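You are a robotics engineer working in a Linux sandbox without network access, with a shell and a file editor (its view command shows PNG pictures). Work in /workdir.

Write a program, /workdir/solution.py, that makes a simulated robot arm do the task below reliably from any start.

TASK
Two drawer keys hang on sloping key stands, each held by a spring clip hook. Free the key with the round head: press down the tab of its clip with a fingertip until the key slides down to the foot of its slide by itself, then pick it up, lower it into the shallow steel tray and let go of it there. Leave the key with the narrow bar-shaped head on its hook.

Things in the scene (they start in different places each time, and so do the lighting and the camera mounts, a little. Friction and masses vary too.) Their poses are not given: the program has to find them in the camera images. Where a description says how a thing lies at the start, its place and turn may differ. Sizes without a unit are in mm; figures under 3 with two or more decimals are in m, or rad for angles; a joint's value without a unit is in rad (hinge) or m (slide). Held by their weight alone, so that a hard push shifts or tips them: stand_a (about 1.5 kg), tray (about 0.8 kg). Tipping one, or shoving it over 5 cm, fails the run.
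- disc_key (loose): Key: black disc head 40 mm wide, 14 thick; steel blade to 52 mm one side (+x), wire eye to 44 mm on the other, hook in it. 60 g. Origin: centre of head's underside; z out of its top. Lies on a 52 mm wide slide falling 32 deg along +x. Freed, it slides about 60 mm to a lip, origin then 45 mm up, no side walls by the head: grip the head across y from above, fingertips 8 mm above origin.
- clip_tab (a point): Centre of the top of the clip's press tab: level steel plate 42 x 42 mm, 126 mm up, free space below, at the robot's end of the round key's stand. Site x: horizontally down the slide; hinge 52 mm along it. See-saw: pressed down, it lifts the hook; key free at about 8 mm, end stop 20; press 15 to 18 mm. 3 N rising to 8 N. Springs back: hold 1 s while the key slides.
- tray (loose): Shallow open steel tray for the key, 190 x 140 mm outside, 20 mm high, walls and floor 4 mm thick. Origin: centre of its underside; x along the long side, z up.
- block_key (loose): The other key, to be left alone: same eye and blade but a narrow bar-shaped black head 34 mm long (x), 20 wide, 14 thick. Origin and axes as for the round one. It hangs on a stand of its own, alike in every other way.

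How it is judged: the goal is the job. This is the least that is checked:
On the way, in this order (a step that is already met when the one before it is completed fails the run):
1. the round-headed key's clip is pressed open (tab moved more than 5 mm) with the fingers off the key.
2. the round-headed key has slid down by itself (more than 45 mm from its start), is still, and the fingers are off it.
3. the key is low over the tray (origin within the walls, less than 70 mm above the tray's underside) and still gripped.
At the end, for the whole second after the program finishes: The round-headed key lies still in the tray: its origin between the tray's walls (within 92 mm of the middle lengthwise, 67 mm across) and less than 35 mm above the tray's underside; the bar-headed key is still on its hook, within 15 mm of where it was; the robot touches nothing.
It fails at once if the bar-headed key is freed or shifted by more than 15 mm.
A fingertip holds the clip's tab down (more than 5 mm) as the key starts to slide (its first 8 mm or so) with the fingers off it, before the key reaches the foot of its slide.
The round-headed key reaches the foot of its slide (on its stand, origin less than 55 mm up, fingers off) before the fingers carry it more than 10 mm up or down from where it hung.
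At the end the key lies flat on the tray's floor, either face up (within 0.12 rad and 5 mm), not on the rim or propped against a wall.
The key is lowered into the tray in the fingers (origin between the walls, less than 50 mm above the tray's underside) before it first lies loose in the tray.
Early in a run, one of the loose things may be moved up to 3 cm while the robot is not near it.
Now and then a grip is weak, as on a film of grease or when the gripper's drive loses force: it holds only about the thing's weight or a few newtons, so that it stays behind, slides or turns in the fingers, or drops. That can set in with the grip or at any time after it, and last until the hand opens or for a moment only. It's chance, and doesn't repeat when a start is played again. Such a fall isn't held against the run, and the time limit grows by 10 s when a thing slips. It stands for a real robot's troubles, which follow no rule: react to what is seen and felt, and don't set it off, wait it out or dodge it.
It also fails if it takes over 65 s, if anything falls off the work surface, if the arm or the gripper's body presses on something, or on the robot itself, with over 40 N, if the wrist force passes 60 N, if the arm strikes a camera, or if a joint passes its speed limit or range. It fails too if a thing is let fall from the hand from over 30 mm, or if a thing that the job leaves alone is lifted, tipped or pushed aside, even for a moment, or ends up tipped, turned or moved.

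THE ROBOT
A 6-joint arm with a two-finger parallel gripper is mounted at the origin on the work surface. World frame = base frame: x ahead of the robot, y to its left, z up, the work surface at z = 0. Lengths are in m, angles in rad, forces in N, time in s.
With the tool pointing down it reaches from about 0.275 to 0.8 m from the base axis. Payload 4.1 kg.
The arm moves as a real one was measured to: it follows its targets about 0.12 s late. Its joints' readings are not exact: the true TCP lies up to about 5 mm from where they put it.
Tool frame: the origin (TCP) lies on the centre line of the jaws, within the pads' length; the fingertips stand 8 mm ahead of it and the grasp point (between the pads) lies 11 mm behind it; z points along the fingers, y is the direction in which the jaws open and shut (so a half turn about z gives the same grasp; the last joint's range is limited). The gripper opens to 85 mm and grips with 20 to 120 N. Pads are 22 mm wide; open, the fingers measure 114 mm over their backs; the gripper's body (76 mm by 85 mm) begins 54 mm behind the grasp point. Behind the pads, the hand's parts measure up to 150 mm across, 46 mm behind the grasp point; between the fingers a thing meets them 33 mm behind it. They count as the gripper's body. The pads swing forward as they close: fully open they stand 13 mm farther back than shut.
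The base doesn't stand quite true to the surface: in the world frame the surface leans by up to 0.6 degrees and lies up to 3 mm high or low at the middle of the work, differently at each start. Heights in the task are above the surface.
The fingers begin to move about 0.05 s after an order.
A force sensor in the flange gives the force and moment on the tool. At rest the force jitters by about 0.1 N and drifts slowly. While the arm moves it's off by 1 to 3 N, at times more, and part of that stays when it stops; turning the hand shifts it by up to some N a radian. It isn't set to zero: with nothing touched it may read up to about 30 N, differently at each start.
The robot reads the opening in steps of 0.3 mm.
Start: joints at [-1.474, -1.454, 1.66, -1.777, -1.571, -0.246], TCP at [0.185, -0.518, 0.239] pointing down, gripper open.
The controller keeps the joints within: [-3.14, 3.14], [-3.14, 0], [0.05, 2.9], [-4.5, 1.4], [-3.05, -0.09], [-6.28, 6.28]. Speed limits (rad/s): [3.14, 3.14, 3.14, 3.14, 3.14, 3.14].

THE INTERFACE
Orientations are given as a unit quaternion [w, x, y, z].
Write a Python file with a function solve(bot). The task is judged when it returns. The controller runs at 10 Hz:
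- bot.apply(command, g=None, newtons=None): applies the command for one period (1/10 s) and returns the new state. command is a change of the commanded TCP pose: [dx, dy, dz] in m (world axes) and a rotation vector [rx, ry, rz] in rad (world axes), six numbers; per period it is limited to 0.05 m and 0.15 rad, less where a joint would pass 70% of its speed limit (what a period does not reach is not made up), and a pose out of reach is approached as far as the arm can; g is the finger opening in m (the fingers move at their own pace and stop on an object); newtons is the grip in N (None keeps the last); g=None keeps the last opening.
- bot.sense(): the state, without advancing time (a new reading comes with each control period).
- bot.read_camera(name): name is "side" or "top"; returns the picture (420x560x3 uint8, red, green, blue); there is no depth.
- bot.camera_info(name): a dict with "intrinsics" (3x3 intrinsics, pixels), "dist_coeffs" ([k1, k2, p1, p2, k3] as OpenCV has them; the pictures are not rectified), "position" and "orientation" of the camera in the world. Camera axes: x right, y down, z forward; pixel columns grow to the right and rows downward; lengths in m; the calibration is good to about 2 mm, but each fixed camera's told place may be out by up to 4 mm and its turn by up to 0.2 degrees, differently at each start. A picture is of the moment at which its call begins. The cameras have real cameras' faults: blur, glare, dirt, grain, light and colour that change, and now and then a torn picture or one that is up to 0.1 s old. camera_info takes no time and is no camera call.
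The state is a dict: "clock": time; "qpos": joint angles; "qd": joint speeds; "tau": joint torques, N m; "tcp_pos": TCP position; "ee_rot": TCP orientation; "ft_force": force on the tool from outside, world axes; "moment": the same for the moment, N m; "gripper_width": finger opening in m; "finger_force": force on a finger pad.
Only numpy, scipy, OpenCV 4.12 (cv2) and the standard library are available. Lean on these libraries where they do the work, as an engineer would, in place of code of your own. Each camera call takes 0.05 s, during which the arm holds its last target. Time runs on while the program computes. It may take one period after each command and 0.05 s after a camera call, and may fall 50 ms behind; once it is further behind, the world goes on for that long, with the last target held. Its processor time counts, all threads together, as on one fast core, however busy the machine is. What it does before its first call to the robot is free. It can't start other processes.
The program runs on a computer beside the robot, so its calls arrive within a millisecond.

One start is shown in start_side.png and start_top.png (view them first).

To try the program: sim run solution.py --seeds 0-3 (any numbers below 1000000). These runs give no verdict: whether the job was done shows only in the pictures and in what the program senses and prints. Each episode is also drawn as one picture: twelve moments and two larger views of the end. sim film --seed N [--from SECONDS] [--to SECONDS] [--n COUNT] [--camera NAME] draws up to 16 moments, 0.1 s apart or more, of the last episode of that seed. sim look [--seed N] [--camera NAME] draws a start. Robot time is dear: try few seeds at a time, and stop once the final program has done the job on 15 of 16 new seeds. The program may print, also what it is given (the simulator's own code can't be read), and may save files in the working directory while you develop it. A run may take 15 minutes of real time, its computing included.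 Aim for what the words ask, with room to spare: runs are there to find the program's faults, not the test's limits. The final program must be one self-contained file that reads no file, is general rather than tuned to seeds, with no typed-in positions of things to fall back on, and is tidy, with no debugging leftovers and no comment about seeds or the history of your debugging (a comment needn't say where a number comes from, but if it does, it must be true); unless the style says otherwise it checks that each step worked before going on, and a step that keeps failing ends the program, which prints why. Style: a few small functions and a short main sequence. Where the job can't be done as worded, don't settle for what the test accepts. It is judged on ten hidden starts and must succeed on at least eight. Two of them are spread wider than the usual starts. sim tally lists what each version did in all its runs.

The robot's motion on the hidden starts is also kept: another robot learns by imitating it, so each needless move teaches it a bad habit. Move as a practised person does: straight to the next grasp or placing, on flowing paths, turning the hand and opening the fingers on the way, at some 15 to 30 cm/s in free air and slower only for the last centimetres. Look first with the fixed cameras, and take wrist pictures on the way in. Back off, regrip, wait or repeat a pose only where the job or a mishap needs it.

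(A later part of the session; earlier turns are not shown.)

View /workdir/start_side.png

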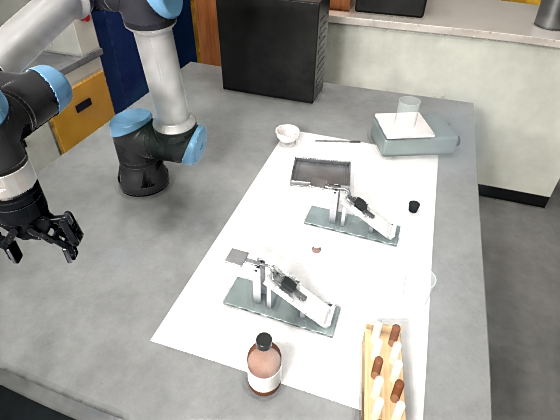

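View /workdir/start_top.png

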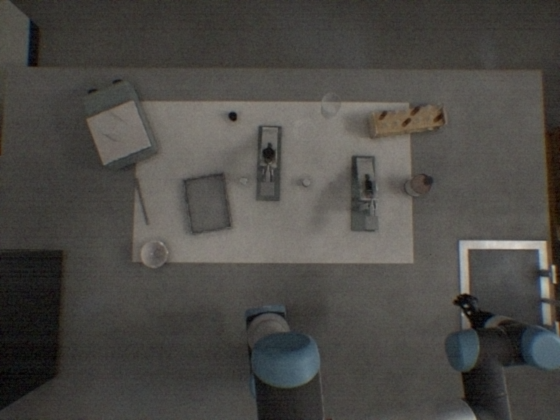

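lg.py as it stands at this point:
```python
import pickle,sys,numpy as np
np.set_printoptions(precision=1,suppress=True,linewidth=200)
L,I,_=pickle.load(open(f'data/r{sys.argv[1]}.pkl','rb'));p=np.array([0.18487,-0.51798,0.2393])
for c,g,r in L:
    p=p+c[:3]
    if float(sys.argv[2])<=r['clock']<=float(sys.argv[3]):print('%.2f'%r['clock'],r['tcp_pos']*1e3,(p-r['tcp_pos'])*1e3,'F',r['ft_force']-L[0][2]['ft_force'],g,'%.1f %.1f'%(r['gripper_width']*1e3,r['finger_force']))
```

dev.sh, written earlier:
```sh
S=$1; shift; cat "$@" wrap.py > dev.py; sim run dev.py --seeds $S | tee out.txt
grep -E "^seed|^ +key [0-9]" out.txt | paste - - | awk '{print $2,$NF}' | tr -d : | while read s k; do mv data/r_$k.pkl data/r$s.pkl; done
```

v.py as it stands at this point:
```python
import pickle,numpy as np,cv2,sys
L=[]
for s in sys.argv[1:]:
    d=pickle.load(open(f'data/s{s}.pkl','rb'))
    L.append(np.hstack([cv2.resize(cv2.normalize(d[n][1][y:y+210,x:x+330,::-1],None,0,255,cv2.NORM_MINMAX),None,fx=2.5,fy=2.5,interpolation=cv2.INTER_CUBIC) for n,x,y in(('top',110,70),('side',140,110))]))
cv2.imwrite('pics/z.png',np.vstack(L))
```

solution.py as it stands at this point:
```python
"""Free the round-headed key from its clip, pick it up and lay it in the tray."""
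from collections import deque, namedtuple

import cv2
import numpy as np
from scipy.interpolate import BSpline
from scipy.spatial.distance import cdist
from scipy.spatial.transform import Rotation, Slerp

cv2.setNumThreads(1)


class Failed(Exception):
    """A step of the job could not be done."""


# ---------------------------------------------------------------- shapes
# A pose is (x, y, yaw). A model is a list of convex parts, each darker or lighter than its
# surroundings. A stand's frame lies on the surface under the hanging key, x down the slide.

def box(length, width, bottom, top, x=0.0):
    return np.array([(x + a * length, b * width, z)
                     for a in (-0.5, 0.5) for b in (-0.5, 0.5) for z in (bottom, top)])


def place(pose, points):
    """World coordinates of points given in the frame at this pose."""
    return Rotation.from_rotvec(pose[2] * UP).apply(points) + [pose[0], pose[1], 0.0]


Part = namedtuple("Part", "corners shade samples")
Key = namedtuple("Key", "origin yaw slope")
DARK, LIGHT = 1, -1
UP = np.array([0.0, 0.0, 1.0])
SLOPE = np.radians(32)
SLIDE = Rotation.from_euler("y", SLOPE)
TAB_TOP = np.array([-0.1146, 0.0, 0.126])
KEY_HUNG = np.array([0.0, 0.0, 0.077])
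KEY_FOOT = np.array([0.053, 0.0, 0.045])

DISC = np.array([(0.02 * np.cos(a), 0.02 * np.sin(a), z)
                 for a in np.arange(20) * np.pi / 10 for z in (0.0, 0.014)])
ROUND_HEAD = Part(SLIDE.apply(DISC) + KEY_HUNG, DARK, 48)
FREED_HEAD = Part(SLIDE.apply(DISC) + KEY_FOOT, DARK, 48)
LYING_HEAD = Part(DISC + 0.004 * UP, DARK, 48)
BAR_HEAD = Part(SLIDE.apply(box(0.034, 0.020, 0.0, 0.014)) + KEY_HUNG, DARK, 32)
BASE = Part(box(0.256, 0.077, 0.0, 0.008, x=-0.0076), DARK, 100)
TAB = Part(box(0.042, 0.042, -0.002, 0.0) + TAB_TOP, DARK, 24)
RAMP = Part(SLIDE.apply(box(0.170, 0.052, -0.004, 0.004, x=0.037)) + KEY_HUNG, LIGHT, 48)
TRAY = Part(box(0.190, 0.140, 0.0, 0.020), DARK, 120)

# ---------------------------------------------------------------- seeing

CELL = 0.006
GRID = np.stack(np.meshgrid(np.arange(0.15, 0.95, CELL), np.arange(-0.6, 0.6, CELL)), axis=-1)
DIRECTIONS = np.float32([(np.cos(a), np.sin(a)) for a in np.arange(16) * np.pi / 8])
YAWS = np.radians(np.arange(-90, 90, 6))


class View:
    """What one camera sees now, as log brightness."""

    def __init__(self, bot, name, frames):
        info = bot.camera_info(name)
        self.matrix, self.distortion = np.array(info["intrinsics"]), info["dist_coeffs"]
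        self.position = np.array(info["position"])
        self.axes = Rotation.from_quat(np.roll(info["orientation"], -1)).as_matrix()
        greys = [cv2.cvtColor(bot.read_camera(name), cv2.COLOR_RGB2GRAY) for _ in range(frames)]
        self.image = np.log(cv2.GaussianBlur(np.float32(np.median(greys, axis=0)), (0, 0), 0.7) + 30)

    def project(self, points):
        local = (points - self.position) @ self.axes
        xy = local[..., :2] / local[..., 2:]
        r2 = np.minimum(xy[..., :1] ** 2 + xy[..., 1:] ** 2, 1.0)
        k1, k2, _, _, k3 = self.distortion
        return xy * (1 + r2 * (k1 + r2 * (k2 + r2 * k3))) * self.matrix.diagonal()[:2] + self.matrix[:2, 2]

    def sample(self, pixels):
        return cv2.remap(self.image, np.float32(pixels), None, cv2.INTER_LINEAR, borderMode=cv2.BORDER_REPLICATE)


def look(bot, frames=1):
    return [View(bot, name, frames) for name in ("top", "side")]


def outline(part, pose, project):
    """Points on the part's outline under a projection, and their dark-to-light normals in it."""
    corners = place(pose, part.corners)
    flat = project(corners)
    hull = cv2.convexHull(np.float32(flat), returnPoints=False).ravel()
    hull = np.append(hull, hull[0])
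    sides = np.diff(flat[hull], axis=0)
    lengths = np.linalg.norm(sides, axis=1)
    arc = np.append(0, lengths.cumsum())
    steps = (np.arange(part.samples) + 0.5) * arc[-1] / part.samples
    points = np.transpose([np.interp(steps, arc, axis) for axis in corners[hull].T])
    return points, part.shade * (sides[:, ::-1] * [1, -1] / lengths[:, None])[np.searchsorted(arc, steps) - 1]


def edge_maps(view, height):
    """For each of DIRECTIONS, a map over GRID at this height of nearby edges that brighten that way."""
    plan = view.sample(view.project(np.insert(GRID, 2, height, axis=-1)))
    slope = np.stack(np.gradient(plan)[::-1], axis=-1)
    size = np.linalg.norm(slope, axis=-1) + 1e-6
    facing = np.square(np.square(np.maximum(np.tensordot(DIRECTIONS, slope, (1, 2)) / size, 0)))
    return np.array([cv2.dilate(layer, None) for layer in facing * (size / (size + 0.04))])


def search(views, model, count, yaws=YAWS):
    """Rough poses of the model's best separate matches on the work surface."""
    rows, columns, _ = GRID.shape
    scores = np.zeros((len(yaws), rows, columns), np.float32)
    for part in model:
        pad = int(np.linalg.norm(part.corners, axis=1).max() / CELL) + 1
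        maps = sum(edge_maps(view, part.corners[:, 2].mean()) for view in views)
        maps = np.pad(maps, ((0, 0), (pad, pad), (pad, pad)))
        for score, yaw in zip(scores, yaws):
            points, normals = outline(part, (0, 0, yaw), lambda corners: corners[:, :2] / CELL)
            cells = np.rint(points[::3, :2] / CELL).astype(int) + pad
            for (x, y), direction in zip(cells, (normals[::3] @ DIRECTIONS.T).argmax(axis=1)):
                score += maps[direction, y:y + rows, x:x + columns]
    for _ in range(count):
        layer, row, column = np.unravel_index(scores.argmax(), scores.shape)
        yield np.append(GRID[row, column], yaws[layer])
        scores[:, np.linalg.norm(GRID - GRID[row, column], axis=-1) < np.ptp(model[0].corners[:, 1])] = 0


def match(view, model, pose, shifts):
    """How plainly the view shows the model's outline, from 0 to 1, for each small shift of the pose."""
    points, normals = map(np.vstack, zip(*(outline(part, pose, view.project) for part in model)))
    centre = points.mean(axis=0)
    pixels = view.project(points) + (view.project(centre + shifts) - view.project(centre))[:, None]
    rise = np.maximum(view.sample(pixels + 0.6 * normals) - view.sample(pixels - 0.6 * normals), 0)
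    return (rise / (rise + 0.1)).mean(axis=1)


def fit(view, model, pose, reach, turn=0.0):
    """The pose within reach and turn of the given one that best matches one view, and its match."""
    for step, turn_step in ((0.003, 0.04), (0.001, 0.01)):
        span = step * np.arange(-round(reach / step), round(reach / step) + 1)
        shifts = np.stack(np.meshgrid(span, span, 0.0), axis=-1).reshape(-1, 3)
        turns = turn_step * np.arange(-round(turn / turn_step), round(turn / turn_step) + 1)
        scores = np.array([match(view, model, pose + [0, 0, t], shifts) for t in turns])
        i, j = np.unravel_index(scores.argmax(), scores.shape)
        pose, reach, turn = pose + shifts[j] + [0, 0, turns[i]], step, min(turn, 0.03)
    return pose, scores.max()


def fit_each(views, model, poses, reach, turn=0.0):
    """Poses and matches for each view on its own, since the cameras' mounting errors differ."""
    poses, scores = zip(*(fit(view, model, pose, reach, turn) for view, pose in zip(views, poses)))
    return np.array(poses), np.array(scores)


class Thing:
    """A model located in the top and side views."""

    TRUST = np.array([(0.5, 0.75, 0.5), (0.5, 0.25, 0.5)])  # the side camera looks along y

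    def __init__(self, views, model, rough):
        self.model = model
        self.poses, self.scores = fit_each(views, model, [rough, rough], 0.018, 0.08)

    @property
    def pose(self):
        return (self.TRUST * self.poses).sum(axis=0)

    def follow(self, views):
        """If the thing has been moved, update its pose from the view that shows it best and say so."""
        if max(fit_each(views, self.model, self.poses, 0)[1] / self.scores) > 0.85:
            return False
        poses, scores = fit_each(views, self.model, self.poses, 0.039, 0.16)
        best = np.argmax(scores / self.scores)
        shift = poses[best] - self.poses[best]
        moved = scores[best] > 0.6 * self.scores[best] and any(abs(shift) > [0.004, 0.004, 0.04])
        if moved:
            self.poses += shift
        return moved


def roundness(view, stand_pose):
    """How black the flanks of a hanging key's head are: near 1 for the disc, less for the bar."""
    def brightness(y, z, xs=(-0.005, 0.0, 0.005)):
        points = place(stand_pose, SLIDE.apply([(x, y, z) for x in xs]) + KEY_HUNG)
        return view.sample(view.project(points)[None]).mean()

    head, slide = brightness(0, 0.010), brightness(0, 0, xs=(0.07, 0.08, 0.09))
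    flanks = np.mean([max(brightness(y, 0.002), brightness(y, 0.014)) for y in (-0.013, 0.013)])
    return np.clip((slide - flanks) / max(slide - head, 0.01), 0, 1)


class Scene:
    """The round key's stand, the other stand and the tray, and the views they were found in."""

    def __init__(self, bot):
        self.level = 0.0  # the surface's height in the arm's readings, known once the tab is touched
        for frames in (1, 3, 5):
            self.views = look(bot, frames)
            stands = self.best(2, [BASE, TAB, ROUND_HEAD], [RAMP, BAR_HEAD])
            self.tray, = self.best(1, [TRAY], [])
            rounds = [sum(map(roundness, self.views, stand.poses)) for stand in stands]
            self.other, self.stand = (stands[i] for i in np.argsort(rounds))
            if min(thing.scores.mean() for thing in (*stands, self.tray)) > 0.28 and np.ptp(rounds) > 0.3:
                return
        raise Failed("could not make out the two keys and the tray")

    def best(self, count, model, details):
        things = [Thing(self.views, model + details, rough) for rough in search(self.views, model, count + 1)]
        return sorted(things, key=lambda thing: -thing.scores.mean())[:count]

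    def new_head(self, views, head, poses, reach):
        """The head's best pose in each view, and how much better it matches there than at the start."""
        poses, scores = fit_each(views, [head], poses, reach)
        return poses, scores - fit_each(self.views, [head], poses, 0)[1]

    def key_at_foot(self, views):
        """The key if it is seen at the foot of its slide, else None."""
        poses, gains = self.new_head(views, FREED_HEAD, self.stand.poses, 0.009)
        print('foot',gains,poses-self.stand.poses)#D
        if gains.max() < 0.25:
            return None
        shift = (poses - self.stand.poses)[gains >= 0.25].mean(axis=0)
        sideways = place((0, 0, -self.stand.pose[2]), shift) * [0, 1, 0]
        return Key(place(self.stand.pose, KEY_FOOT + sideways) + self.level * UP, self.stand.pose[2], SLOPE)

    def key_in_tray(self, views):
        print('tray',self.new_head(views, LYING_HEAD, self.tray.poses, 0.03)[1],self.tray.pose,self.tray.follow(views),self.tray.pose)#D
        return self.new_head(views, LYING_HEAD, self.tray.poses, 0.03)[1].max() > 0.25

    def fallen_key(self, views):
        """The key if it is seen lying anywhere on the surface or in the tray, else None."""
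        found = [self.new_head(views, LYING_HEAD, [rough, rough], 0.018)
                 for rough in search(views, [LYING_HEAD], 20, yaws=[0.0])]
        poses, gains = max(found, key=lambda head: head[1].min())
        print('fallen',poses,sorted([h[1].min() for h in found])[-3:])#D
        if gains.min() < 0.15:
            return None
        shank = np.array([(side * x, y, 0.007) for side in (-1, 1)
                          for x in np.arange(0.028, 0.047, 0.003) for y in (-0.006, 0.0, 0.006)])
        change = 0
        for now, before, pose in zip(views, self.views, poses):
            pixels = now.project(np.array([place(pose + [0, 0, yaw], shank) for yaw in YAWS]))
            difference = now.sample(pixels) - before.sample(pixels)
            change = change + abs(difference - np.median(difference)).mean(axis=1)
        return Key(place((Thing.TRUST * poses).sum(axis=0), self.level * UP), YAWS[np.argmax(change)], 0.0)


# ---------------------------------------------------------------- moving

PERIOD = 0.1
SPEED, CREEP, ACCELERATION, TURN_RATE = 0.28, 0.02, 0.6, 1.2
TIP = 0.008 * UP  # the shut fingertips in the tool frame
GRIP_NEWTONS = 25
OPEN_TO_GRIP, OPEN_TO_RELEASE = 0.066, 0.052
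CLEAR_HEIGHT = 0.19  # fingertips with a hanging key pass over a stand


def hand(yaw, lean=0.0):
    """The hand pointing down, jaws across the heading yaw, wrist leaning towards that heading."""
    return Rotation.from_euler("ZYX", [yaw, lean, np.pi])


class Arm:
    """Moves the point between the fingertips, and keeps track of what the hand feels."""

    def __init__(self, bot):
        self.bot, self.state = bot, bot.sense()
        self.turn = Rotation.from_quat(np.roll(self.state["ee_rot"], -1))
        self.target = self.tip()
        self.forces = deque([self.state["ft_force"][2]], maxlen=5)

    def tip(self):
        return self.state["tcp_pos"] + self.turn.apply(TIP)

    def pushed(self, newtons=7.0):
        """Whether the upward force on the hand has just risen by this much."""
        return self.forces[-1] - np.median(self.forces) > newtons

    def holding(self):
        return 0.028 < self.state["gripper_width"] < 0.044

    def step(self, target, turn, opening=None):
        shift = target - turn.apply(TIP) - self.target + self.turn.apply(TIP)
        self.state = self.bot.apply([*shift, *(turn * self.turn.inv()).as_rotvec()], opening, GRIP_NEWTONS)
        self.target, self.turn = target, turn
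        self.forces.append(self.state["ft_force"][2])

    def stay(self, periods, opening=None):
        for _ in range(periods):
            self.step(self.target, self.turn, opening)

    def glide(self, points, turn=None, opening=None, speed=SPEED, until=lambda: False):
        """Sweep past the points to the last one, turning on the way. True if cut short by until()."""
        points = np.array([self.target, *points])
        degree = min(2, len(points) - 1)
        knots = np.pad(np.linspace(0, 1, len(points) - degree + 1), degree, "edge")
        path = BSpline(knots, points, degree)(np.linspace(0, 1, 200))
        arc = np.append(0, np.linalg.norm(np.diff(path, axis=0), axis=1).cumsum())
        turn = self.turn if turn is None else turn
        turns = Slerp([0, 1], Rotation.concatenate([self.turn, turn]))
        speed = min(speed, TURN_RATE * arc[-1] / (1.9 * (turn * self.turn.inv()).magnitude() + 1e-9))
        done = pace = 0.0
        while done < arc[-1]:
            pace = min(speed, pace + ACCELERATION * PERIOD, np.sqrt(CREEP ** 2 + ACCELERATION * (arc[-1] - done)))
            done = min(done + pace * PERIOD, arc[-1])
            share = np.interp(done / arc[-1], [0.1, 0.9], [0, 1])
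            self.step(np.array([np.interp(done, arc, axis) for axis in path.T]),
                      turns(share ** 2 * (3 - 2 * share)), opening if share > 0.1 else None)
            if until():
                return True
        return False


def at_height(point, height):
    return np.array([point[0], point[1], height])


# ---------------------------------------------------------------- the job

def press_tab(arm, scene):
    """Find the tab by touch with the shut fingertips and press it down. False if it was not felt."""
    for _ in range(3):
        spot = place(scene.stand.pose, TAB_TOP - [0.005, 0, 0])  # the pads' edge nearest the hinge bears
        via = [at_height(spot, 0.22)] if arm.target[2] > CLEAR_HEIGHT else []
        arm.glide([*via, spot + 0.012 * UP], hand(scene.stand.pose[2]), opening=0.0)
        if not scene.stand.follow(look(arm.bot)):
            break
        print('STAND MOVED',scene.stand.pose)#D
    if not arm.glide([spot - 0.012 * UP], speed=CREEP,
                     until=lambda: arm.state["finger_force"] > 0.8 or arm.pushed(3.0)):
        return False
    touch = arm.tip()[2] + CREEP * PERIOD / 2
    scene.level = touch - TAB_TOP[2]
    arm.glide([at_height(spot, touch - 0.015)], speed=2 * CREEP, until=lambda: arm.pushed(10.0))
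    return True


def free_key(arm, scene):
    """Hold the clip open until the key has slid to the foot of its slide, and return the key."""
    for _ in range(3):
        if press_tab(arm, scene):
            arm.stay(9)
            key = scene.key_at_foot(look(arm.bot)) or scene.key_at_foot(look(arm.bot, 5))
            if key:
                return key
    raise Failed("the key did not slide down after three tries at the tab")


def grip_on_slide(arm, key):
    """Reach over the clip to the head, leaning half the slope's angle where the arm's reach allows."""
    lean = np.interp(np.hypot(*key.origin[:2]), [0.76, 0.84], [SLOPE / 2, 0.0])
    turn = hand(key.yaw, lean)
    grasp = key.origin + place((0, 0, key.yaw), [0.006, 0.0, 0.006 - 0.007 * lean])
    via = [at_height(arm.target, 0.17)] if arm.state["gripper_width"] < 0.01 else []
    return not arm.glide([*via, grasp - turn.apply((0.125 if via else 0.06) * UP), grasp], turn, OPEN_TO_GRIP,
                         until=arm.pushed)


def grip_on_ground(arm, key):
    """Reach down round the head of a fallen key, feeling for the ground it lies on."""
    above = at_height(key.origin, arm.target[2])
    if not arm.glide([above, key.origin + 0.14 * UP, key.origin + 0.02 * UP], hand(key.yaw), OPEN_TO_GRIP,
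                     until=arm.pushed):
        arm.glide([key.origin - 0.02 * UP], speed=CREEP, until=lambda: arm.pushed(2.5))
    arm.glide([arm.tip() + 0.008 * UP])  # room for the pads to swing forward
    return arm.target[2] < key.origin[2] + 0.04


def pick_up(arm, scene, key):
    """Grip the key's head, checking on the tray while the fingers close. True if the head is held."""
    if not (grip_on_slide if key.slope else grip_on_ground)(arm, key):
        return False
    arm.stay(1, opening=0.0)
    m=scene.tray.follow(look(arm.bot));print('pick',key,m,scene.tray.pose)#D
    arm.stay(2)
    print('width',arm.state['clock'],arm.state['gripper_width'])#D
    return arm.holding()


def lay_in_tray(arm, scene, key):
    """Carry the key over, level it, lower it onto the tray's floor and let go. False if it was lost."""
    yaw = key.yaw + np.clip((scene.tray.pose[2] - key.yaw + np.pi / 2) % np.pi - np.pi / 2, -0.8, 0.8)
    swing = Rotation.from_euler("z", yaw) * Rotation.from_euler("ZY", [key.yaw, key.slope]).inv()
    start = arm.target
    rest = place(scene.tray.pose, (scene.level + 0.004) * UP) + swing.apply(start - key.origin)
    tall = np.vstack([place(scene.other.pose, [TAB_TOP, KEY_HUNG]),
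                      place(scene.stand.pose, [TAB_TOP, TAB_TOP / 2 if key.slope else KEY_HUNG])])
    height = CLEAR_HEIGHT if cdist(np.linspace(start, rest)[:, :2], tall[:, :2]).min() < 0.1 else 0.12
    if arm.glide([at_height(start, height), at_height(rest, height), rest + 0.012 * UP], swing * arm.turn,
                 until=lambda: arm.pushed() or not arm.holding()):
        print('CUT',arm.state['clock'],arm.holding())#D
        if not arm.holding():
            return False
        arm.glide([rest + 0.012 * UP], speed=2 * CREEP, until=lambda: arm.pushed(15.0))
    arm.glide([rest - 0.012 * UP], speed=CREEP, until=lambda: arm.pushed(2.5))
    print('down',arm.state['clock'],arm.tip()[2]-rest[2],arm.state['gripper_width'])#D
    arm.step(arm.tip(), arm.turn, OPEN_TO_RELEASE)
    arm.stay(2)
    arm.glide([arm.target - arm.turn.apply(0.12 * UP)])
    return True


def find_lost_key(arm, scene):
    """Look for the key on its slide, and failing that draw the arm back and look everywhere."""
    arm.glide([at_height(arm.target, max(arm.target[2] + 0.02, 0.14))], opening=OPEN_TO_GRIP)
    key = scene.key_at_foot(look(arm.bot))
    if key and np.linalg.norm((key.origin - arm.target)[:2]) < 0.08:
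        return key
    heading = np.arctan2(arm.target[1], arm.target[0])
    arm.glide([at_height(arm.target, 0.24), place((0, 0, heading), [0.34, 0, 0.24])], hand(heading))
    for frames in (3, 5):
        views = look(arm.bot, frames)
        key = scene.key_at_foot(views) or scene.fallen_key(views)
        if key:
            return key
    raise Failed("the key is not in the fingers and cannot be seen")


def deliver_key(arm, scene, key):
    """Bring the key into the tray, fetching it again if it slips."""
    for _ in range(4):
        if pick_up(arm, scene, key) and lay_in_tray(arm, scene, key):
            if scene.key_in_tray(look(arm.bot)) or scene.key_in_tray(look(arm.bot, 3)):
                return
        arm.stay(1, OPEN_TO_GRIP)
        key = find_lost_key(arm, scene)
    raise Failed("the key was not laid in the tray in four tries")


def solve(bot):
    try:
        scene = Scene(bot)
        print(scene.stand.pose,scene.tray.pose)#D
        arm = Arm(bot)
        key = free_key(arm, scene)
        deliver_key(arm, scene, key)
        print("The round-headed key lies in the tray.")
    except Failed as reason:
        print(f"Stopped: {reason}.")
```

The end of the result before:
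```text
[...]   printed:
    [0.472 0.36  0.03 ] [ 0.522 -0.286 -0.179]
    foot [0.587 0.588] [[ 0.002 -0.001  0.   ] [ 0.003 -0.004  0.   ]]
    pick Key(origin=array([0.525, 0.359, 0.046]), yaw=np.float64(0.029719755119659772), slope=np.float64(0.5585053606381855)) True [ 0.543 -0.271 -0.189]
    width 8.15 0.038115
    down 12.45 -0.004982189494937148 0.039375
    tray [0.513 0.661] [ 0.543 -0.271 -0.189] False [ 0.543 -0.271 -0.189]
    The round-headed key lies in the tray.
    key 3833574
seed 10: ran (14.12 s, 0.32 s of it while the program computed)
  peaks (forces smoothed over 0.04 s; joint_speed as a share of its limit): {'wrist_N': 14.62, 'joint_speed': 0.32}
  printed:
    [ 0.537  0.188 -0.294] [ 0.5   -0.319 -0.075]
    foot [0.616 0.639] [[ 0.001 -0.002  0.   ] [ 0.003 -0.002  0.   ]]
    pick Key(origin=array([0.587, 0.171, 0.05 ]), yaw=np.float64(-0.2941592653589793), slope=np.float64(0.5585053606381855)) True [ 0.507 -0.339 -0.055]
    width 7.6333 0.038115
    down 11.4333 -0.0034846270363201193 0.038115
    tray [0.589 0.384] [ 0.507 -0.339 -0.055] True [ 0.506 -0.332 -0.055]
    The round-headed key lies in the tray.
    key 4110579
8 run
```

```bash
cd /workdir; python3 lg.py 9 7.5 13; python3 lg.py 7 6.9 7.7;  python3 lg.py 7 11 12; cat > mv.py <<'E'
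import sys,pickle,numpy as np
for s in sys.argv[1:]:
    L,I,_=pickle.load(open(f'data/r{s}.pkl','rb'))
    F=np.array([r['ft_force'] for c,g,r in L]);G=[g for c,g,r in L]
    c=[i for i in range(1,len(G)) if G[i]==0 and G[i-1]==.066];o=[i for i,g in enumerate(G) if g==.052]
    print(s,'close',[(F[i+2]-F[i-1]).round(1) for i in c],'down',[(F[i-1]-F[i-4]).round(1) for i in o],'minff',[round(min(r['finger_force'] for _,_,r in L[c[-1]+2:i]),1) for i in o[-1:]])
E
python3 mv.py 3 4 5 6 7 8 9 10; sim film --seed 9 --from 7.3 --to 13 --n 12
```

```text
7.55 [539.2 359.2  85.6] [ -2.6  -0.1 -14.8] F [-1.9  5.  -1.3] 0.066 66.2 0.0
7.65 [536.9 359.1  72.9] [ -2.5  -0.1 -11. ] F [-1.8  4.3 -0.9] 0.066 66.2 0.0
7.75 [534.7 359.   63.9] [-1.5 -0.  -5.9] F [-2.1  4.7 -1.1] 0.066 66.2 0.0
7.85 [533.5 359.   59.4] [-0.3  0.  -1.3] F [-1.4  4.7 -1.6] 0.0 60.2 0.0
8.05 [533.4 359.   58.3] [-0.1 -0.  -0.3] F [-1.2  3.9  1.8] None 38.1 24.8
8.15 [533.4 359.   58.3] [-0.2 -0.  -0.3] F [-1.7  4.2  2.1] None 38.1 24.8
8.25 [533.2 358.9  59.1] [ 0.1 -0.1  5. ] F [-1.4  4.2 -1.7] None 38.1 24.7
8.35 [533.1 358.6  64.5] [ 0.2 -1.  11.5] F [-2.2  4.5 -2.3] None 38.7 15.6
8.45 [533.2 357.1  75.6] [ 0.2 -3.9 17.8] F [-1.5  4.6 -3.3] None 38.7 14.7
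8.55 [533.4 352.5  92.1] [  0.3 -10.   22.7] F [-1.7  4.5 -1.4] None 38.7 14.6
8.65 [533.8 342.1 112.3] [  0.3 -18.2  23.4] F [-2.1  6.  -2. ] None 38.7 14.6
8.75 [534.4 325.  132.5] [  0.2 -23.8  19.6] F [-2.1  5.1 -0.7] None 38.7 14.6
8.85 [535.  303.3 149.3] [  0.1 -27.1  15.2] F [-1.3  4.5 -1.2] None 38.7 14.6
8.95 [535.6 278.8 162.5] [  0.  -28.9  11.6] F [-2.   5.6 -1.8] None 38.7 14.6
9.05 [536.1 252.7 172.5] [ -0.  -29.9   8.9] F [-1.4  4.3 -2.2] None 38.7 14.6
9.15 [536.5 225.9 180.2] [ -0.1 -30.5   6.7] F [-1.7  5.2 -0.7] None 38.7 14.6
9.25 [537.  198.5 186. ] [ -0.1 -30.8   5. ] F [-2.   4.  -0.8] None 38.7 14.6
9.35 [537.4 170.9 190.4] [ -0.1 -31.    3.7] F [-1.6  4.9 -1.5] None 38.7 14.6
9.45 [537.8 143.1 193.6] [ -0.1 -31.1   2.6] F [-2.3  4.2 -1.6] None 38.7 14.6
9.55 [538.2 115.2 195.7] [ -0.1 -31.2   1.6] F [-0.8  4.6 -1.2] None 38.7 14.6
9.65 [538.6  87.3 197.1] [ -0.1 -31.3   0.8] F [-1.9  4.8 -0.9] None 38.7 14.6
9.75 [538.9  59.4 197.7] [ -0.1 -31.3   0.2] F [-1.7  4.5  0.2] None 38.7 14.6
9.85 [539.3  31.4 197.7] [ -0.1 -31.3  -0.6] F [-0.5  3.6  0.2] None 38.7 14.6
9.95 [539.6   3.5 197. ] [ -0.1 -31.3  -1.5] F [-0.4  4.2 -0.5] None 38.7 14.6
10.05 [540.  -24.4 195.4] [ -0.1 -31.2  -2.5] F [-2.2  4.6  0.2] None 38.7 14.6
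10.15 [540.4 -52.2 192.9] [ -0.1 -31.1  -3.7] F [-2.7  4.3 -0.9] None 38.7 14.6
10.25 [540.8 -79.9 189.3] [ -0.1 -30.9  -5.1] F [-1.2  4.9 -0.6] None 38.7 14.6
10.35 [ 541.2 -107.4  184.4] [ -0.1 -30.6  -6.9] F [-1.8  3.8 -0.6] None 38.7 14.6
10.45 [ 541.6 -134.5  177.7] [ -0.  -30.   -9.1] F [-1.8  4.7 -0.6] None 38.7 14.6
10.55 [ 542.  -161.1  169.1] [ -0.  -29.  -11.8] F [-1.8  4.3  0.1] None 38.7 14.6
10.65 [ 542.5 -186.7  158. ] [ -0.  -27.3 -15.2] F [-1.1  3.9 -1.2] None 38.7 14.6
10.75 [ 542.9 -210.6  143.8] [ -0.  -24.6 -19.2] F [-1.7  4.   0.7] None 38.7 14.6
10.85 [ 543.2 -231.6  126.4] [  0.  -19.  -21.2] F [-1.2  2.9  1.4] None 38.7 14.6
10.95 [ 543.4 -247.7  107.4] [  0.  -13.  -21.4] F [-0.9  2.7  0.7] None 38.7 14.6
11.05 [ 543.6 -258.6   88.5] [  0.   -7.9 -19.9] F [-2.   4.3 -0.4] None 38.7 14.6
11.15 [ 543.6 -265.1   71.1] [  0.1  -4.3 -17.3] F [-1.9  3.6 -0.4] None 38.7 14.6
11.25 [ 543.7 -268.6   56.1] [  0.1  -2.  -14. ] F [-0.8  3.6 -0.8] None 38.7 14.6
11.35 [ 543.6 -270.1   44.1] [  0.1  -0.7 -10.2] F [-1.9  4.  -1. ] None 38.7 14.6
11.45 [ 543.6 -270.7   35.9] [ 0.1 -0.2 -4.3] F [-1.8  4.  -0.6] None 38.7 14.6
11.55 [ 543.6 -270.8   32.1] [ 0.1 -0.1 -2.5] F [-1.4  3.8 -0. ] None 38.7 14.6
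11.65 [ 543.7 -270.8   29.8] [ 0.1 -0.  -2.2] F [-1.9  3.7 -0.1] None 38.7 14.6
11.75 [ 543.7 -270.9   27.8] [ 0.  -0.  -2.2] F [-1.8  3.9 -0.3] None 38.7 14.6
11.85 [ 543.7 -270.9   25.8] [ 0.  -0.  -2.2] F [-1.8  3.9 -0. ] None 38.7 14.6
11.95 [ 543.7 -270.9   23.8] [ 0.  -0.  -2.2] F [-1.1  3.9 -0.2] None 38.7 14.6
12.05 [ 543.7 -270.9   21.8] [ 0.  -0.  -2.2] F [-1.7  3.8 -0.1] None 38.7 14.6
12.15 [ 543.8 -270.9   19.9] [-0.   0.  -2.3] F [-1.9  4.7  1.9] None 38.7 14.8
12.25 [ 543.8 -271.    18. ] [-0.1  0.1 -2.4] F [-1.4  4.2  1.6] None 39.1 14.6
12.35 [ 543.8 -271.    16. ] [-0.1  0.1 -2.4] F [-1.6  4.2  2.4] None 39.1 14.6
12.45 [ 544.2 -271.3   14.6] [-0.5  0.4 -3. ] F [-2.4  4.9 15.3] None 39.4 16.5
12.55 [ 544.8 -271.3   14.2] [-0.5  0.   0.5] F [0.7 7.5 8.2] 0.052 44.7 3.8
12.65 [ 544.2 -271.2   14.2] [ 0.  -0.1  0.5] F [-1.6  3.9  0.4] None 52.0 0.0
12.75 [ 544.3 -271.3   14.6] [-0.  -0.   0.1] F [-1.5  3.9  0.7] None 52.0 0.0
12.85 [ 543.9 -271.2   15.5] [-1.2  0.2  4.9] F [-1.4  3.9 -0.4] None 52.0 0.0
12.95 [ 542.3 -270.9   20.8] [-2.9  0.5 11.1] F [-1.8  4.3 -0.3] None 52.0 0.0
6.97 [566.8 203.2  67.1] [-1.2 -0.2 -5.1] F [-3.7  2.   1.3] 0.066 66.2 0.0
7.08 [565.8 203.1  63.2] [-0.3 -0.  -1.2] F [-2.9  1.9  0.4] 0.0 60.2 0.0
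7.35 [565.7 203.1  62.3] [-0.1 -0.  -0.3] F [-3.5  2.2  4.4] None 38.4 24.9
7.45 [565.7 203.1  62.3] [-0.1 -0.  -0.3] F [-3.5  1.8  4.7] None 38.4 24.9
7.55 [565.5 203.   63. ] [ 0.1 -0.1  4.9] F [-3.3  1.6 -0.5] None 38.4 25.2
7.65 [565.4 202.7  68.4] [ 0.1 -1.  11.5] F [-2.6  2.7 -1.6] None 38.4 25.2
11.05 [ 528.2 -353.3   25.7] [ 0.  -0.  -2.2] F [-3.6  2.6 -0.2] None 38.4 25.2
11.15 [ 528.2 -353.3   23.7] [ 0.  -0.  -2.2] F [-3.8  2.3  0.2] None 38.4 25.2
11.25 [ 528.2 -353.3   21.7] [ 0.  -0.  -2.2] F [-4.2  2.3 -0. ] None 38.4 25.2
11.35 [ 528.2 -353.3   19.7] [ 0.  -0.  -2.2] F [-3.7  1.8  0. ] None 38.4 25.2
11.45 [ 528.2 -353.3   17.7] [ 0.  -0.  -2.2] F [-3.5  1.9 -0.1] None 38.4 25.2
11.55 [ 528.6 -353.6   16.5] [-0.4  0.3 -2.9] F [-6.3  3.3 16.3] None 38.4 26.5
11.65 [ 528.7 -353.7   15.5] [-0.  0.  1.] F [-4.1  2.8 -0.3] 0.052 44.4 0.0
11.75 [ 528.6 -353.5   15.9] [ 0.1 -0.1  0.5] F [-3.6  2.   0.9] None 52.0 0.0
11.85 [ 528.6 -353.6   16.4] [-0.   0.   0.1] F [-3.7  1.9  0.3] None 52.0 0.0
11.95 [ 528.2 -353.6   17.4] [-1.3  0.1  4.9] F [-3.3  2.3 -0.2] None 52.0 0.0
3 close [array([0.2, 0.1, 2.8])] down [array([-2. ,  1.2, 12.4])] minff [25.1]
4 close [array([-0. , -1.1,  3.8])] down [array([-1.3, -1.2,  9.9])] minff [25.1]
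5 close [array([-0.7,  0.6,  3.5])] down [array([-2.8,  1. , 18.6])] minff [24.8]
6 close [array([-0. , -0. ,  2.8])] down [array([-2.4,  0.8, 12.3])] minff [25.1]
7 close [array([ 0.2, -0.2,  3.4])] down [array([-2.2,  0.9, 16.3])] minff [24.9]
8 close [array([-0. , -0.5,  2.8])] down [array([-2.7, -0.6, 13.8])] minff [25.2]
9 close [array([ 0.4, -0.5,  3.2])] down [array([-0.5,  0.2, 13.4])] minff [14.6]
10 close [array([-0.8, -0.4,  4.8])] down [array([-2.2,  1.1, 12.4])] minff [24.7]
picture: /workdir/pics/part_0_9.png
```

```bash
cd /workdir; python3 - <<'E'
s=open('solution.py').read()
s=s.replace("rest + 0.012 * UP","rest + 0.008 * UP").replace("[rest - 0.012 * UP], speed=CREEP","[rest - 0.012 * UP], speed=0.6 * CREEP").replace("[key.origin - 0.02 * UP], speed=CREEP","[key.origin - 0.02 * UP], speed=0.6 * CREEP").replace("key.origin + 0.02 * UP]","key.origin + 0.008 * UP]")
open('solution.py','w').write(s)
E
cat > drop.sh <<'E'
for p in "$@"; do s=${p%:*}; n=${p#*:}
cat > hook.py <<F

def HOOK(L,g):
    G=[l[1] for l in L];c=[i for i in range(1,len(G)) if G[i]==0 and G[i-1]==.066]
    if c:
        d=len(G)-c[0]-$n
        if d in(0,1): return .046
        if d==2: return 0.
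    return g
F
bash dev.sh $s solution.py hook.py | cut -c1-230| grep -vE "^ +key|^1 run"; done
E
bash drop.sh 11:3 12:7 13:11 14:16 15:19 16:22
```

```text
seed 11: ran (15.02 s, 0.22 s of it while the program computed)
  peaks (forces smoothed over 0.04 s; joint_speed as a share of its limit): {'wrist_N': 16.51, 'joint_speed': 0.38}
  printed:
    [ 0.45  -0.327 -0.523] [0.483 0.12  0.01 ]
    foot [0.565 0.626] [[ 0.001  0.001  0.   ] [ 0.002 -0.001  0.   ]]
    pick Key(origin=array([ 0.496, -0.353,  0.044]), yaw=np.float64(-0.5233185307179586), slope=np.float64(0.5585053606381855)) False [0.483 0.12  0.01 ]
    width 6.2167 0.03843
    CUT 6.3167 False
    foot [0.527 0.668] [[ 0.003  0.001  0.   ] [ 0.005 -0.002  0.   ]]
    pick Key(origin=array([ 0.497, -0.352,  0.044]), yaw=np.float64(-0.5233185307179586), slope=np.float64(0.5585053606381855)) False [0.483 0.12  0.01 ]
    width 8.5167 0.03843
    down 12.4167 -0.003238563204606278 0.03843
    tray [0.531 0.677] [0.483 0.12  0.01 ] False [0.483 0.12  0.01 ]
    The round-headed key lies in the tray.
seed 11 drawn, picture: /workdir/pics/film_51_11.png
seed 12: ran (15.98 s, 0.18 s of it while the program computed)
  peaks (forces smoothed over 0.04 s; joint_speed as a share of its limit): {'wrist_N': 10.41, 'joint_speed': 0.38}
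  printed:
    [0.552 0.192 0.005] [ 0.474 -0.197  0.015]
    foot [0.625 0.689] [[ 0.    -0.001  0.   ] [ 0.002 -0.004  0.   ]]
    pick Key(origin=array([0.605, 0.189, 0.048]), yaw=np.float64(0.005), slope=np.float64(0.5585053606381855)) True [ 0.462 -0.188  0.015]
    width 7.5833 0.03843
    CUT 8.0833 False
    foot [0.227 0.542] [[ 0.004 -0.012  0.   ] [ 0.004 -0.012  0.   ]]
    pick Key(origin=array([0.605, 0.18 , 0.048]), yaw=np.float64(0.005), slope=np.float64(0.5585053606381855)) False [ 0.462 -0.188  0.015]
    width 9.8833 0.03843
    down 13.3833 -0.001263428951482546 0.03843
    tray [0.567 0.721] [ 0.462 -0.188  0.015] False [ 0.462 -0.188  0.015]
    The round-headed key lies in the tray.
seed 12 drawn, picture: /workdir/pics/film_52_12.png
seed 13: ran (22.29 s, 0.29 s of it while the program computed)
  peaks (forces smoothed over 0.04 s; joint_speed as a share of its limit): {'wrist_N': 12.44, 'joint_speed': 0.35}
  printed:
    [ 0.603  0.309 -0.329] [ 0.645 -0.233  0.125]
    foot [0.588 0.693] [[ 0.001  0.     0.   ] [ 0.002 -0.002  0.   ]]
    pick Key(origin=array([0.653, 0.291, 0.048]), yaw=np.float64(-0.3291592653589793), slope=np.float64(0.5585053606381855)) True [ 0.64  -0.26   0.125]
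    width 8.2333 0.03843
    CUT 9.1333 False
    foot [0.131 0.009] [[ 0.009 -0.012  0.   ] [ 0.009 -0.012  0.   ]]
    foot [-0.036  0.01 ] [[ 0.012  0.012  0.   ] [ 0.009 -0.012  0.   ]]
    fallen [[0.658 0.142 0.   ] [0.652 0.137 0.   ]] [np.float32(0.18775742), np.float32(0.19041234), np.float32(0.6651522)]
    pick Key(origin=array([0.655, 0.141, 0.003]), yaw=np.float64(-0.3141592653589793), slope=0.0) False [ 0.64  -0.26   0.125]
    width 16.0917 0.038745
    down 19.6917 -0.0008821055829675087 0.038745
    tray [0.319 0.787] [ 0.64  -0.26   0.125] False [ 0.64  -0.26   0.125]
    The round-headed key lies in the tray.
seed 13 drawn, picture: /workdir/pics/film_53_13.png
seed 14: ran (20.29 s, 0.39 s of it while the program computed)
  peaks (forces smoothed over 0.04 s; joint_speed as a share of its limit): {'wrist_N': 29.03, 'joint_speed': 0.33}
  printed:
    [0.502 0.087 0.489] [ 0.509 -0.329 -0.169]
    foot [0.584 0.652] [[ 0.001  0.     0.   ] [ 0.002 -0.003  0.   ]]
    pick Key(origin=array([0.55 , 0.11 , 0.046]), yaw=np.float64(0.48859877559829884), slope=np.float64(0.5585053606381855)) True [ 0.53  -0.335 -0.169]
    width 7.625 0.03843
    CUT 9.025 False
    foot [-0.033  0.001] [[-0.012  0.012  0.   ] [ 0.001 -0.001  0.   ]]
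    foot [-0.012 -0.091] [[ 0.012  0.012  0.   ] [-0.003 -0.012  0.   ]]
    fallen [[ 0.545 -0.199  0.   ] [ 0.546 -0.209  0.   ]] [np.float32(0.08479874), np.float32(0.11431663), np.float32(0.6712084)]
    pick Key(origin=array([ 0.546, -0.201,  0.001]), yaw=np.float64(0.0), slope=0.0) False [ 0.53  -0.335 -0.169]
    width 15.3917 0.038745
    down 17.6917 0.0005526329150154375 0.038745
    tray [0.521 0.623] [ 0.53  -0.335 -0.169] False [ 0.53  -0.335 -0.169]
    The round-headed key lies in the tray.
seed 14 drawn, picture: /workdir/pics/film_54_14.png
seed 15: ran (31.48 s, 0.68 s of it while the program computed)
  peaks (forces smoothed over 0.04 s; joint_speed as a share of its limit): {'wrist_N': 13.66, 'joint_speed': 0.42}
  printed:
    [ 0.528 -0.311 -0.688] [ 0.538 -0.021  0.145]
    foot [0.618 0.669] [[ 0.     0.001  0.   ] [ 0.001 -0.002  0.   ]]
    pick Key(origin=array([ 0.568, -0.345,  0.042]), yaw=np.float64(-0.6880382858376184), slope=np.float64(0.5585053606381855)) False [ 0.538 -0.021  0.145]
    width 6.5917 0.03843
    CUT 8.2917 False
    foot [-0.057 -0.02 ] [[-0.012 -0.012  0.   ] [ 0.012  0.     0.   ]]
    foot [-0.059 -0.019] [[-0.012 -0.012  0.   ] [ 0.012  0.     0.   ]]
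    fallen [[0.555 0.023 0.   ] [0.555 0.021 0.   ]] [np.float32(0.058937192), np.float32(0.18141633), np.float32(0.46143845)]
    pick Key(origin=array([ 0.555,  0.023, -0.003]), yaw=np.float64(-0.10471975511965978), slope=0.0) False [ 0.538 -0.021  0.145]
    width 14.0583 0.04347
    CUT 14.7583 False
    foot [-0.056 -0.008] [[-0.012 -0.012  0.   ] [ 0.012  0.002  0.   ]]
    foot [-0.057 -0.018] [[-0.012 -0.012  0.   ] [ 0.012  0.     0.   ]]
    fallen [[0.538 0.033 0.   ] [0.531 0.031 0.   ]] [np.float32(0.17751263), np.float32(0.18304947), np.float32(0.2728001)]
    pick Key(origin=array([ 0.535,  0.033, -0.003]), yaw=np.float64(-0.3141592653589793), slope=0.0) True [ 0.524 -0.011  0.035]
    width 20.4083 0.021105000000000002
    foot [-0.059 -0.019] [[-0.012 -0.012  0.   ] [ 0.012  0.     0.   ]]
    foot [-0.058 -0.02 ] [[-0.012 -0.012  0.   ] [ 0.012  0.     0.   ]]
    fallen [[ 0.574  0.003  0.   ] [ 0.573 -0.015  0.   ]] [np.float32(0.25148386), np.float32(0.27104598), np.float32(0.3508498)]
    pick Key(origin=array([ 0.574, -0.001, -0.003]), yaw=np.float64(-0.6283185307179586), slope=0.0) True [ 0.523  0.002 -0.155]
    width 26.9917 0.007245000000000001
    foot [-0.059 -0.009] [[-0.012 -0.012  0.   ] [ 0.012  0.002  0.   ]]
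    foot [-0.059 -0.021] [[-0.012 -0.012  0.   ] [ 0.012  0.     0.   ]]
    fallen [[0.529 0.031 0.   ] [0.522 0.03  0.   ]] [np.float32(0.18256405), np.float32(0.21393763), np.float32(0.26576543)]
    Stopped: the key was not laid in the tray in four tries.
seed 15 drawn, picture: /workdir/pics/film_55_15.png
seed 16: ran (20.72 s, 0.52 s of it while the program computed)
  peaks (forces smoothed over 0.04 s; joint_speed as a share of its limit): {'wrist_N': 16.3, 'joint_speed': 0.37}
  printed:
    [ 0.543  0.204 -0.04 ] [ 0.558 -0.322  0.08 ]
    foot [0.603 0.601] [[ 0.002 -0.001  0.   ] [ 0.002 -0.002  0.   ]]
    pick Key(origin=array([0.596, 0.2  , 0.048]), yaw=np.float64(-0.04), slope=np.float64(0.5585053606381855)) True [ 0.552 -0.339  0.07 ]
    width 7.65 0.03843
    CUT 9.65 False
    foot [-0.069 -0.073] [[ 0.012  0.012  0.   ] [ 0.006 -0.007  0.   ]]
    foot [-0.066 -0.056] [[ 0.012  0.012  0.   ] [-0.008 -0.002  0.   ]]
    fallen [[ 0.56  -0.246  0.   ] [ 0.562 -0.25   0.   ]] [np.float32(0.012980998), np.float32(0.04778409), np.float32(0.4467048)]
    pick Key(origin=array([ 0.561, -0.247,  0.003]), yaw=np.float64(-0.20943951023931956), slope=0.0) False [ 0.552 -0.339  0.07 ]
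    width 15.75 0.042525
    down 18.05 -0.0016405943263795748 0.042210000000000004
    tray [0.449 0.592] [ 0.552 -0.339  0.07 ] False [ 0.552 -0.339  0.07 ]
    The round-headed key lies in the tray.
seed 16 drawn, picture: /workdir/pics/film_56_16.png
```

```bash
cd /workdir; cat > k.py <<'E'
import pickle,numpy as np,cv2,sys
from solution import *
R=[]
for a in sys.argv[1:]:
    s,t,x,y=a.split(',');L,I,info=pickle.load(open(f'data/r{s}.pkl','rb'))
    class B:
        camera_info=staticmethod(info.get)
        def read_camera(n): return min((i for i in I if i[1]==n),key=lambda i:abs(i[0]-float(t)))[2]
    C=[]
    for n in('top','side'):
        c=View(B,n,1).project(np.array([float(x),float(y),.01])).astype(int)-45
        C.append(cv2.putText(cv2.resize(cv2.normalize(B.read_camera(n)[c[1]:c[1]+90,c[0]:c[0]+90,::-1],None,0,255,cv2.NORM_MINMAX),(300,300),interpolation=cv2.INTER_CUBIC),a,(5,20),0,.6,(0,0,255),2))
    R.append(np.vstack(C))
cv2.imwrite('pics/z.png',np.hstack(R))
E
python3 k.py 15,11,.54,0 15,17.5,.54,0 15,23,.54,0 15,31,.54,0 16,12,.56,-.28 16,21,.56,-.3; python3 lg.py 15 12.8 15; python3 lg.py 14 13.8 15.4
```

View /workdir/pics/z.png

```text
12.86 [554.9  22.5  12.4] [ 0.1 -0.  -1.5] F [-2.6 -0.3  0.4] None 66.2 0.0
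12.96 [555.   22.5  11.1] [ 0.   0.  -1.4] F [-2.3 -0.2  0.6] None 66.2 0.0
13.06 [555.   22.5   9.9] [ 0.  -0.  -1.3] F [-2.8  0.   1.1] None 66.2 0.0
13.16 [555.   22.5   8.7] [ 0.  -0.  -1.4] F [-2.9  0.1  1.1] None 66.2 0.0
13.26 [555.   22.5   7.5] [-0.   0.  -1.3] F [-2.8 -0.5  0.6] None 66.2 0.0
13.36 [555.   22.5   6.3] [-0.   0.  -1.4] F [-2.8 -0.3  0.4] None 66.2 0.0
13.46 [555.1  22.4   5.2] [-0.1  0.1 -1.5] F [-7.8  1.1 13.3] None 66.2 6.3
13.56 [555.2  22.4   5.6] [-0.2  0.   4.1] F [-2.9 -0.2 -0.4] None 66.2 0.0
13.66 [555.   22.5   8.9] [ 0.1 -0.   4.2] F [-2.9 -0.5  0.1] None 66.2 0.0
13.76 [555.1  22.4  12.2] [-0.1  0.   1. ] F [-2.9 -0.4  0.2] 0.0 60.2 0.0
13.96 [555.6  22.3  13.6] [-0.5  0.1 -0.5] F [-1.1 -0.8  4.7] None 43.8 24.6
14.06 [555.6  22.3  13.7] [-0.5  0.1 -0.5] F [-1.6 -0.8  5.9] None 43.5 24.5
14.16 [555.1  22.4  14.3] [-0.1  0.1  4.8] F [-1.8 -0.8 -5.1] None 42.8 25.9
14.26 [554.6  22.4  19.3] [ 0.4 -0.1 11.8] F [-2.7 -0.6 -5.8] None 42.5 26.1
14.36 [554.4  22.3  30.4] [ 0.4 -0.5 18.7] F [-2.  -0.1 -6.5] None 42.5 32.2
14.46 [554.3  21.7  47.6] [-0.1 -1.4 25.5] F [-3.6 -0.2 -7. ] None 42.5 43.5
14.56 [553.9  20.1  70.5] [-1.2 -3.4 30.3] F [-3.6 -1.  -6.6] None 42.5 42.7
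14.66 [552.6  15.6  96.8] [-4.1 -9.6 29.1] F [-2.1 -0.2 -0.6] None 41.9 21.3
14.76 [549.4   5.3 117. ] [ -8.2 -17.7  -2. ] F [-2.3 -1.   3.8] None 26.1 0.0
14.86 [543.5  -7.5 116.5] [-2.3 -4.9 -1.5] F [-3.5 -2.4  0.3] 0.066 24.3 0.0
14.96 [541.5 -11.5 116.3] [-0.3 -0.8  4.8] F [-2.3 -0.9 -0.1] 0.066 39.1 0.0
13.89 [ 545.5 -201.5   15.1] [ 0.  -0.  -1.4] F [ 0.6  0.8 -0.3] None 66.2 0.0
13.99 [ 545.5 -201.5   13.8] [ 0.  -0.  -1.3] F [ 1.3  0.8 -0.1] None 66.2 0.0
14.09 [ 545.5 -201.5   12.7] [-0.   0.  -1.4] F [ 1.6  1.  -0.1] None 66.2 0.0
14.19 [ 545.5 -201.5   11.5] [-0.  -0.  -1.4] F [ 0.5  1.  -0.3] None 66.2 0.0
14.29 [ 545.5 -201.5   10.2] [-0.   0.  -1.3] F [ 1.3  0.8 -0.3] None 66.2 0.0
14.39 [ 545.5 -201.5    9.1] [-0.   0.  -1.3] F [ 1.3  0.9 -0.3] None 66.2 0.0
14.49 [ 545.5 -201.5    7.9] [-0.   0.  -1.4] F [ 0.8  0.7 -0.5] None 66.2 0.0
14.59 [ 545.5 -201.5    6.6] [ 0.  -0.  -1.3] F [ 1.   0.4 -0.6] None 66.2 0.0
14.69 [ 545.5 -201.5    5.4] [ 0.  -0.  -1.3] F [1.  0.5 0.3] None 66.2 0.0
14.79 [ 545.6 -201.7    4.9] [-0.1  0.2 -1.9] F [-9.7  7.4 22.7] None 66.2 11.5
14.89 [ 545.6 -201.6    5.2] [ 0.  -0.   3.7] F [-2.3  2.8  4.5] None 66.2 2.4
14.99 [ 545.5 -201.6    8.3] [ 0.1 -0.1  4.6] F [0.7 0.5 0.1] None 66.2 0.0
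15.09 [ 545.7 -201.7   11.7] [-0.1  0.1  1.1] F [1.6 0.4 0.4] 0.0 60.2 0.0
15.29 [ 545.8 -201.8   13. ] [-0.2  0.1 -0.2] F [1.4 0.5 1.2] None 38.7 25.3
15.39 [ 545.8 -201.8   13. ] [-0.1  0.1 -0.2] F [1.7 0.4 1.1] None 38.7 25.3
```

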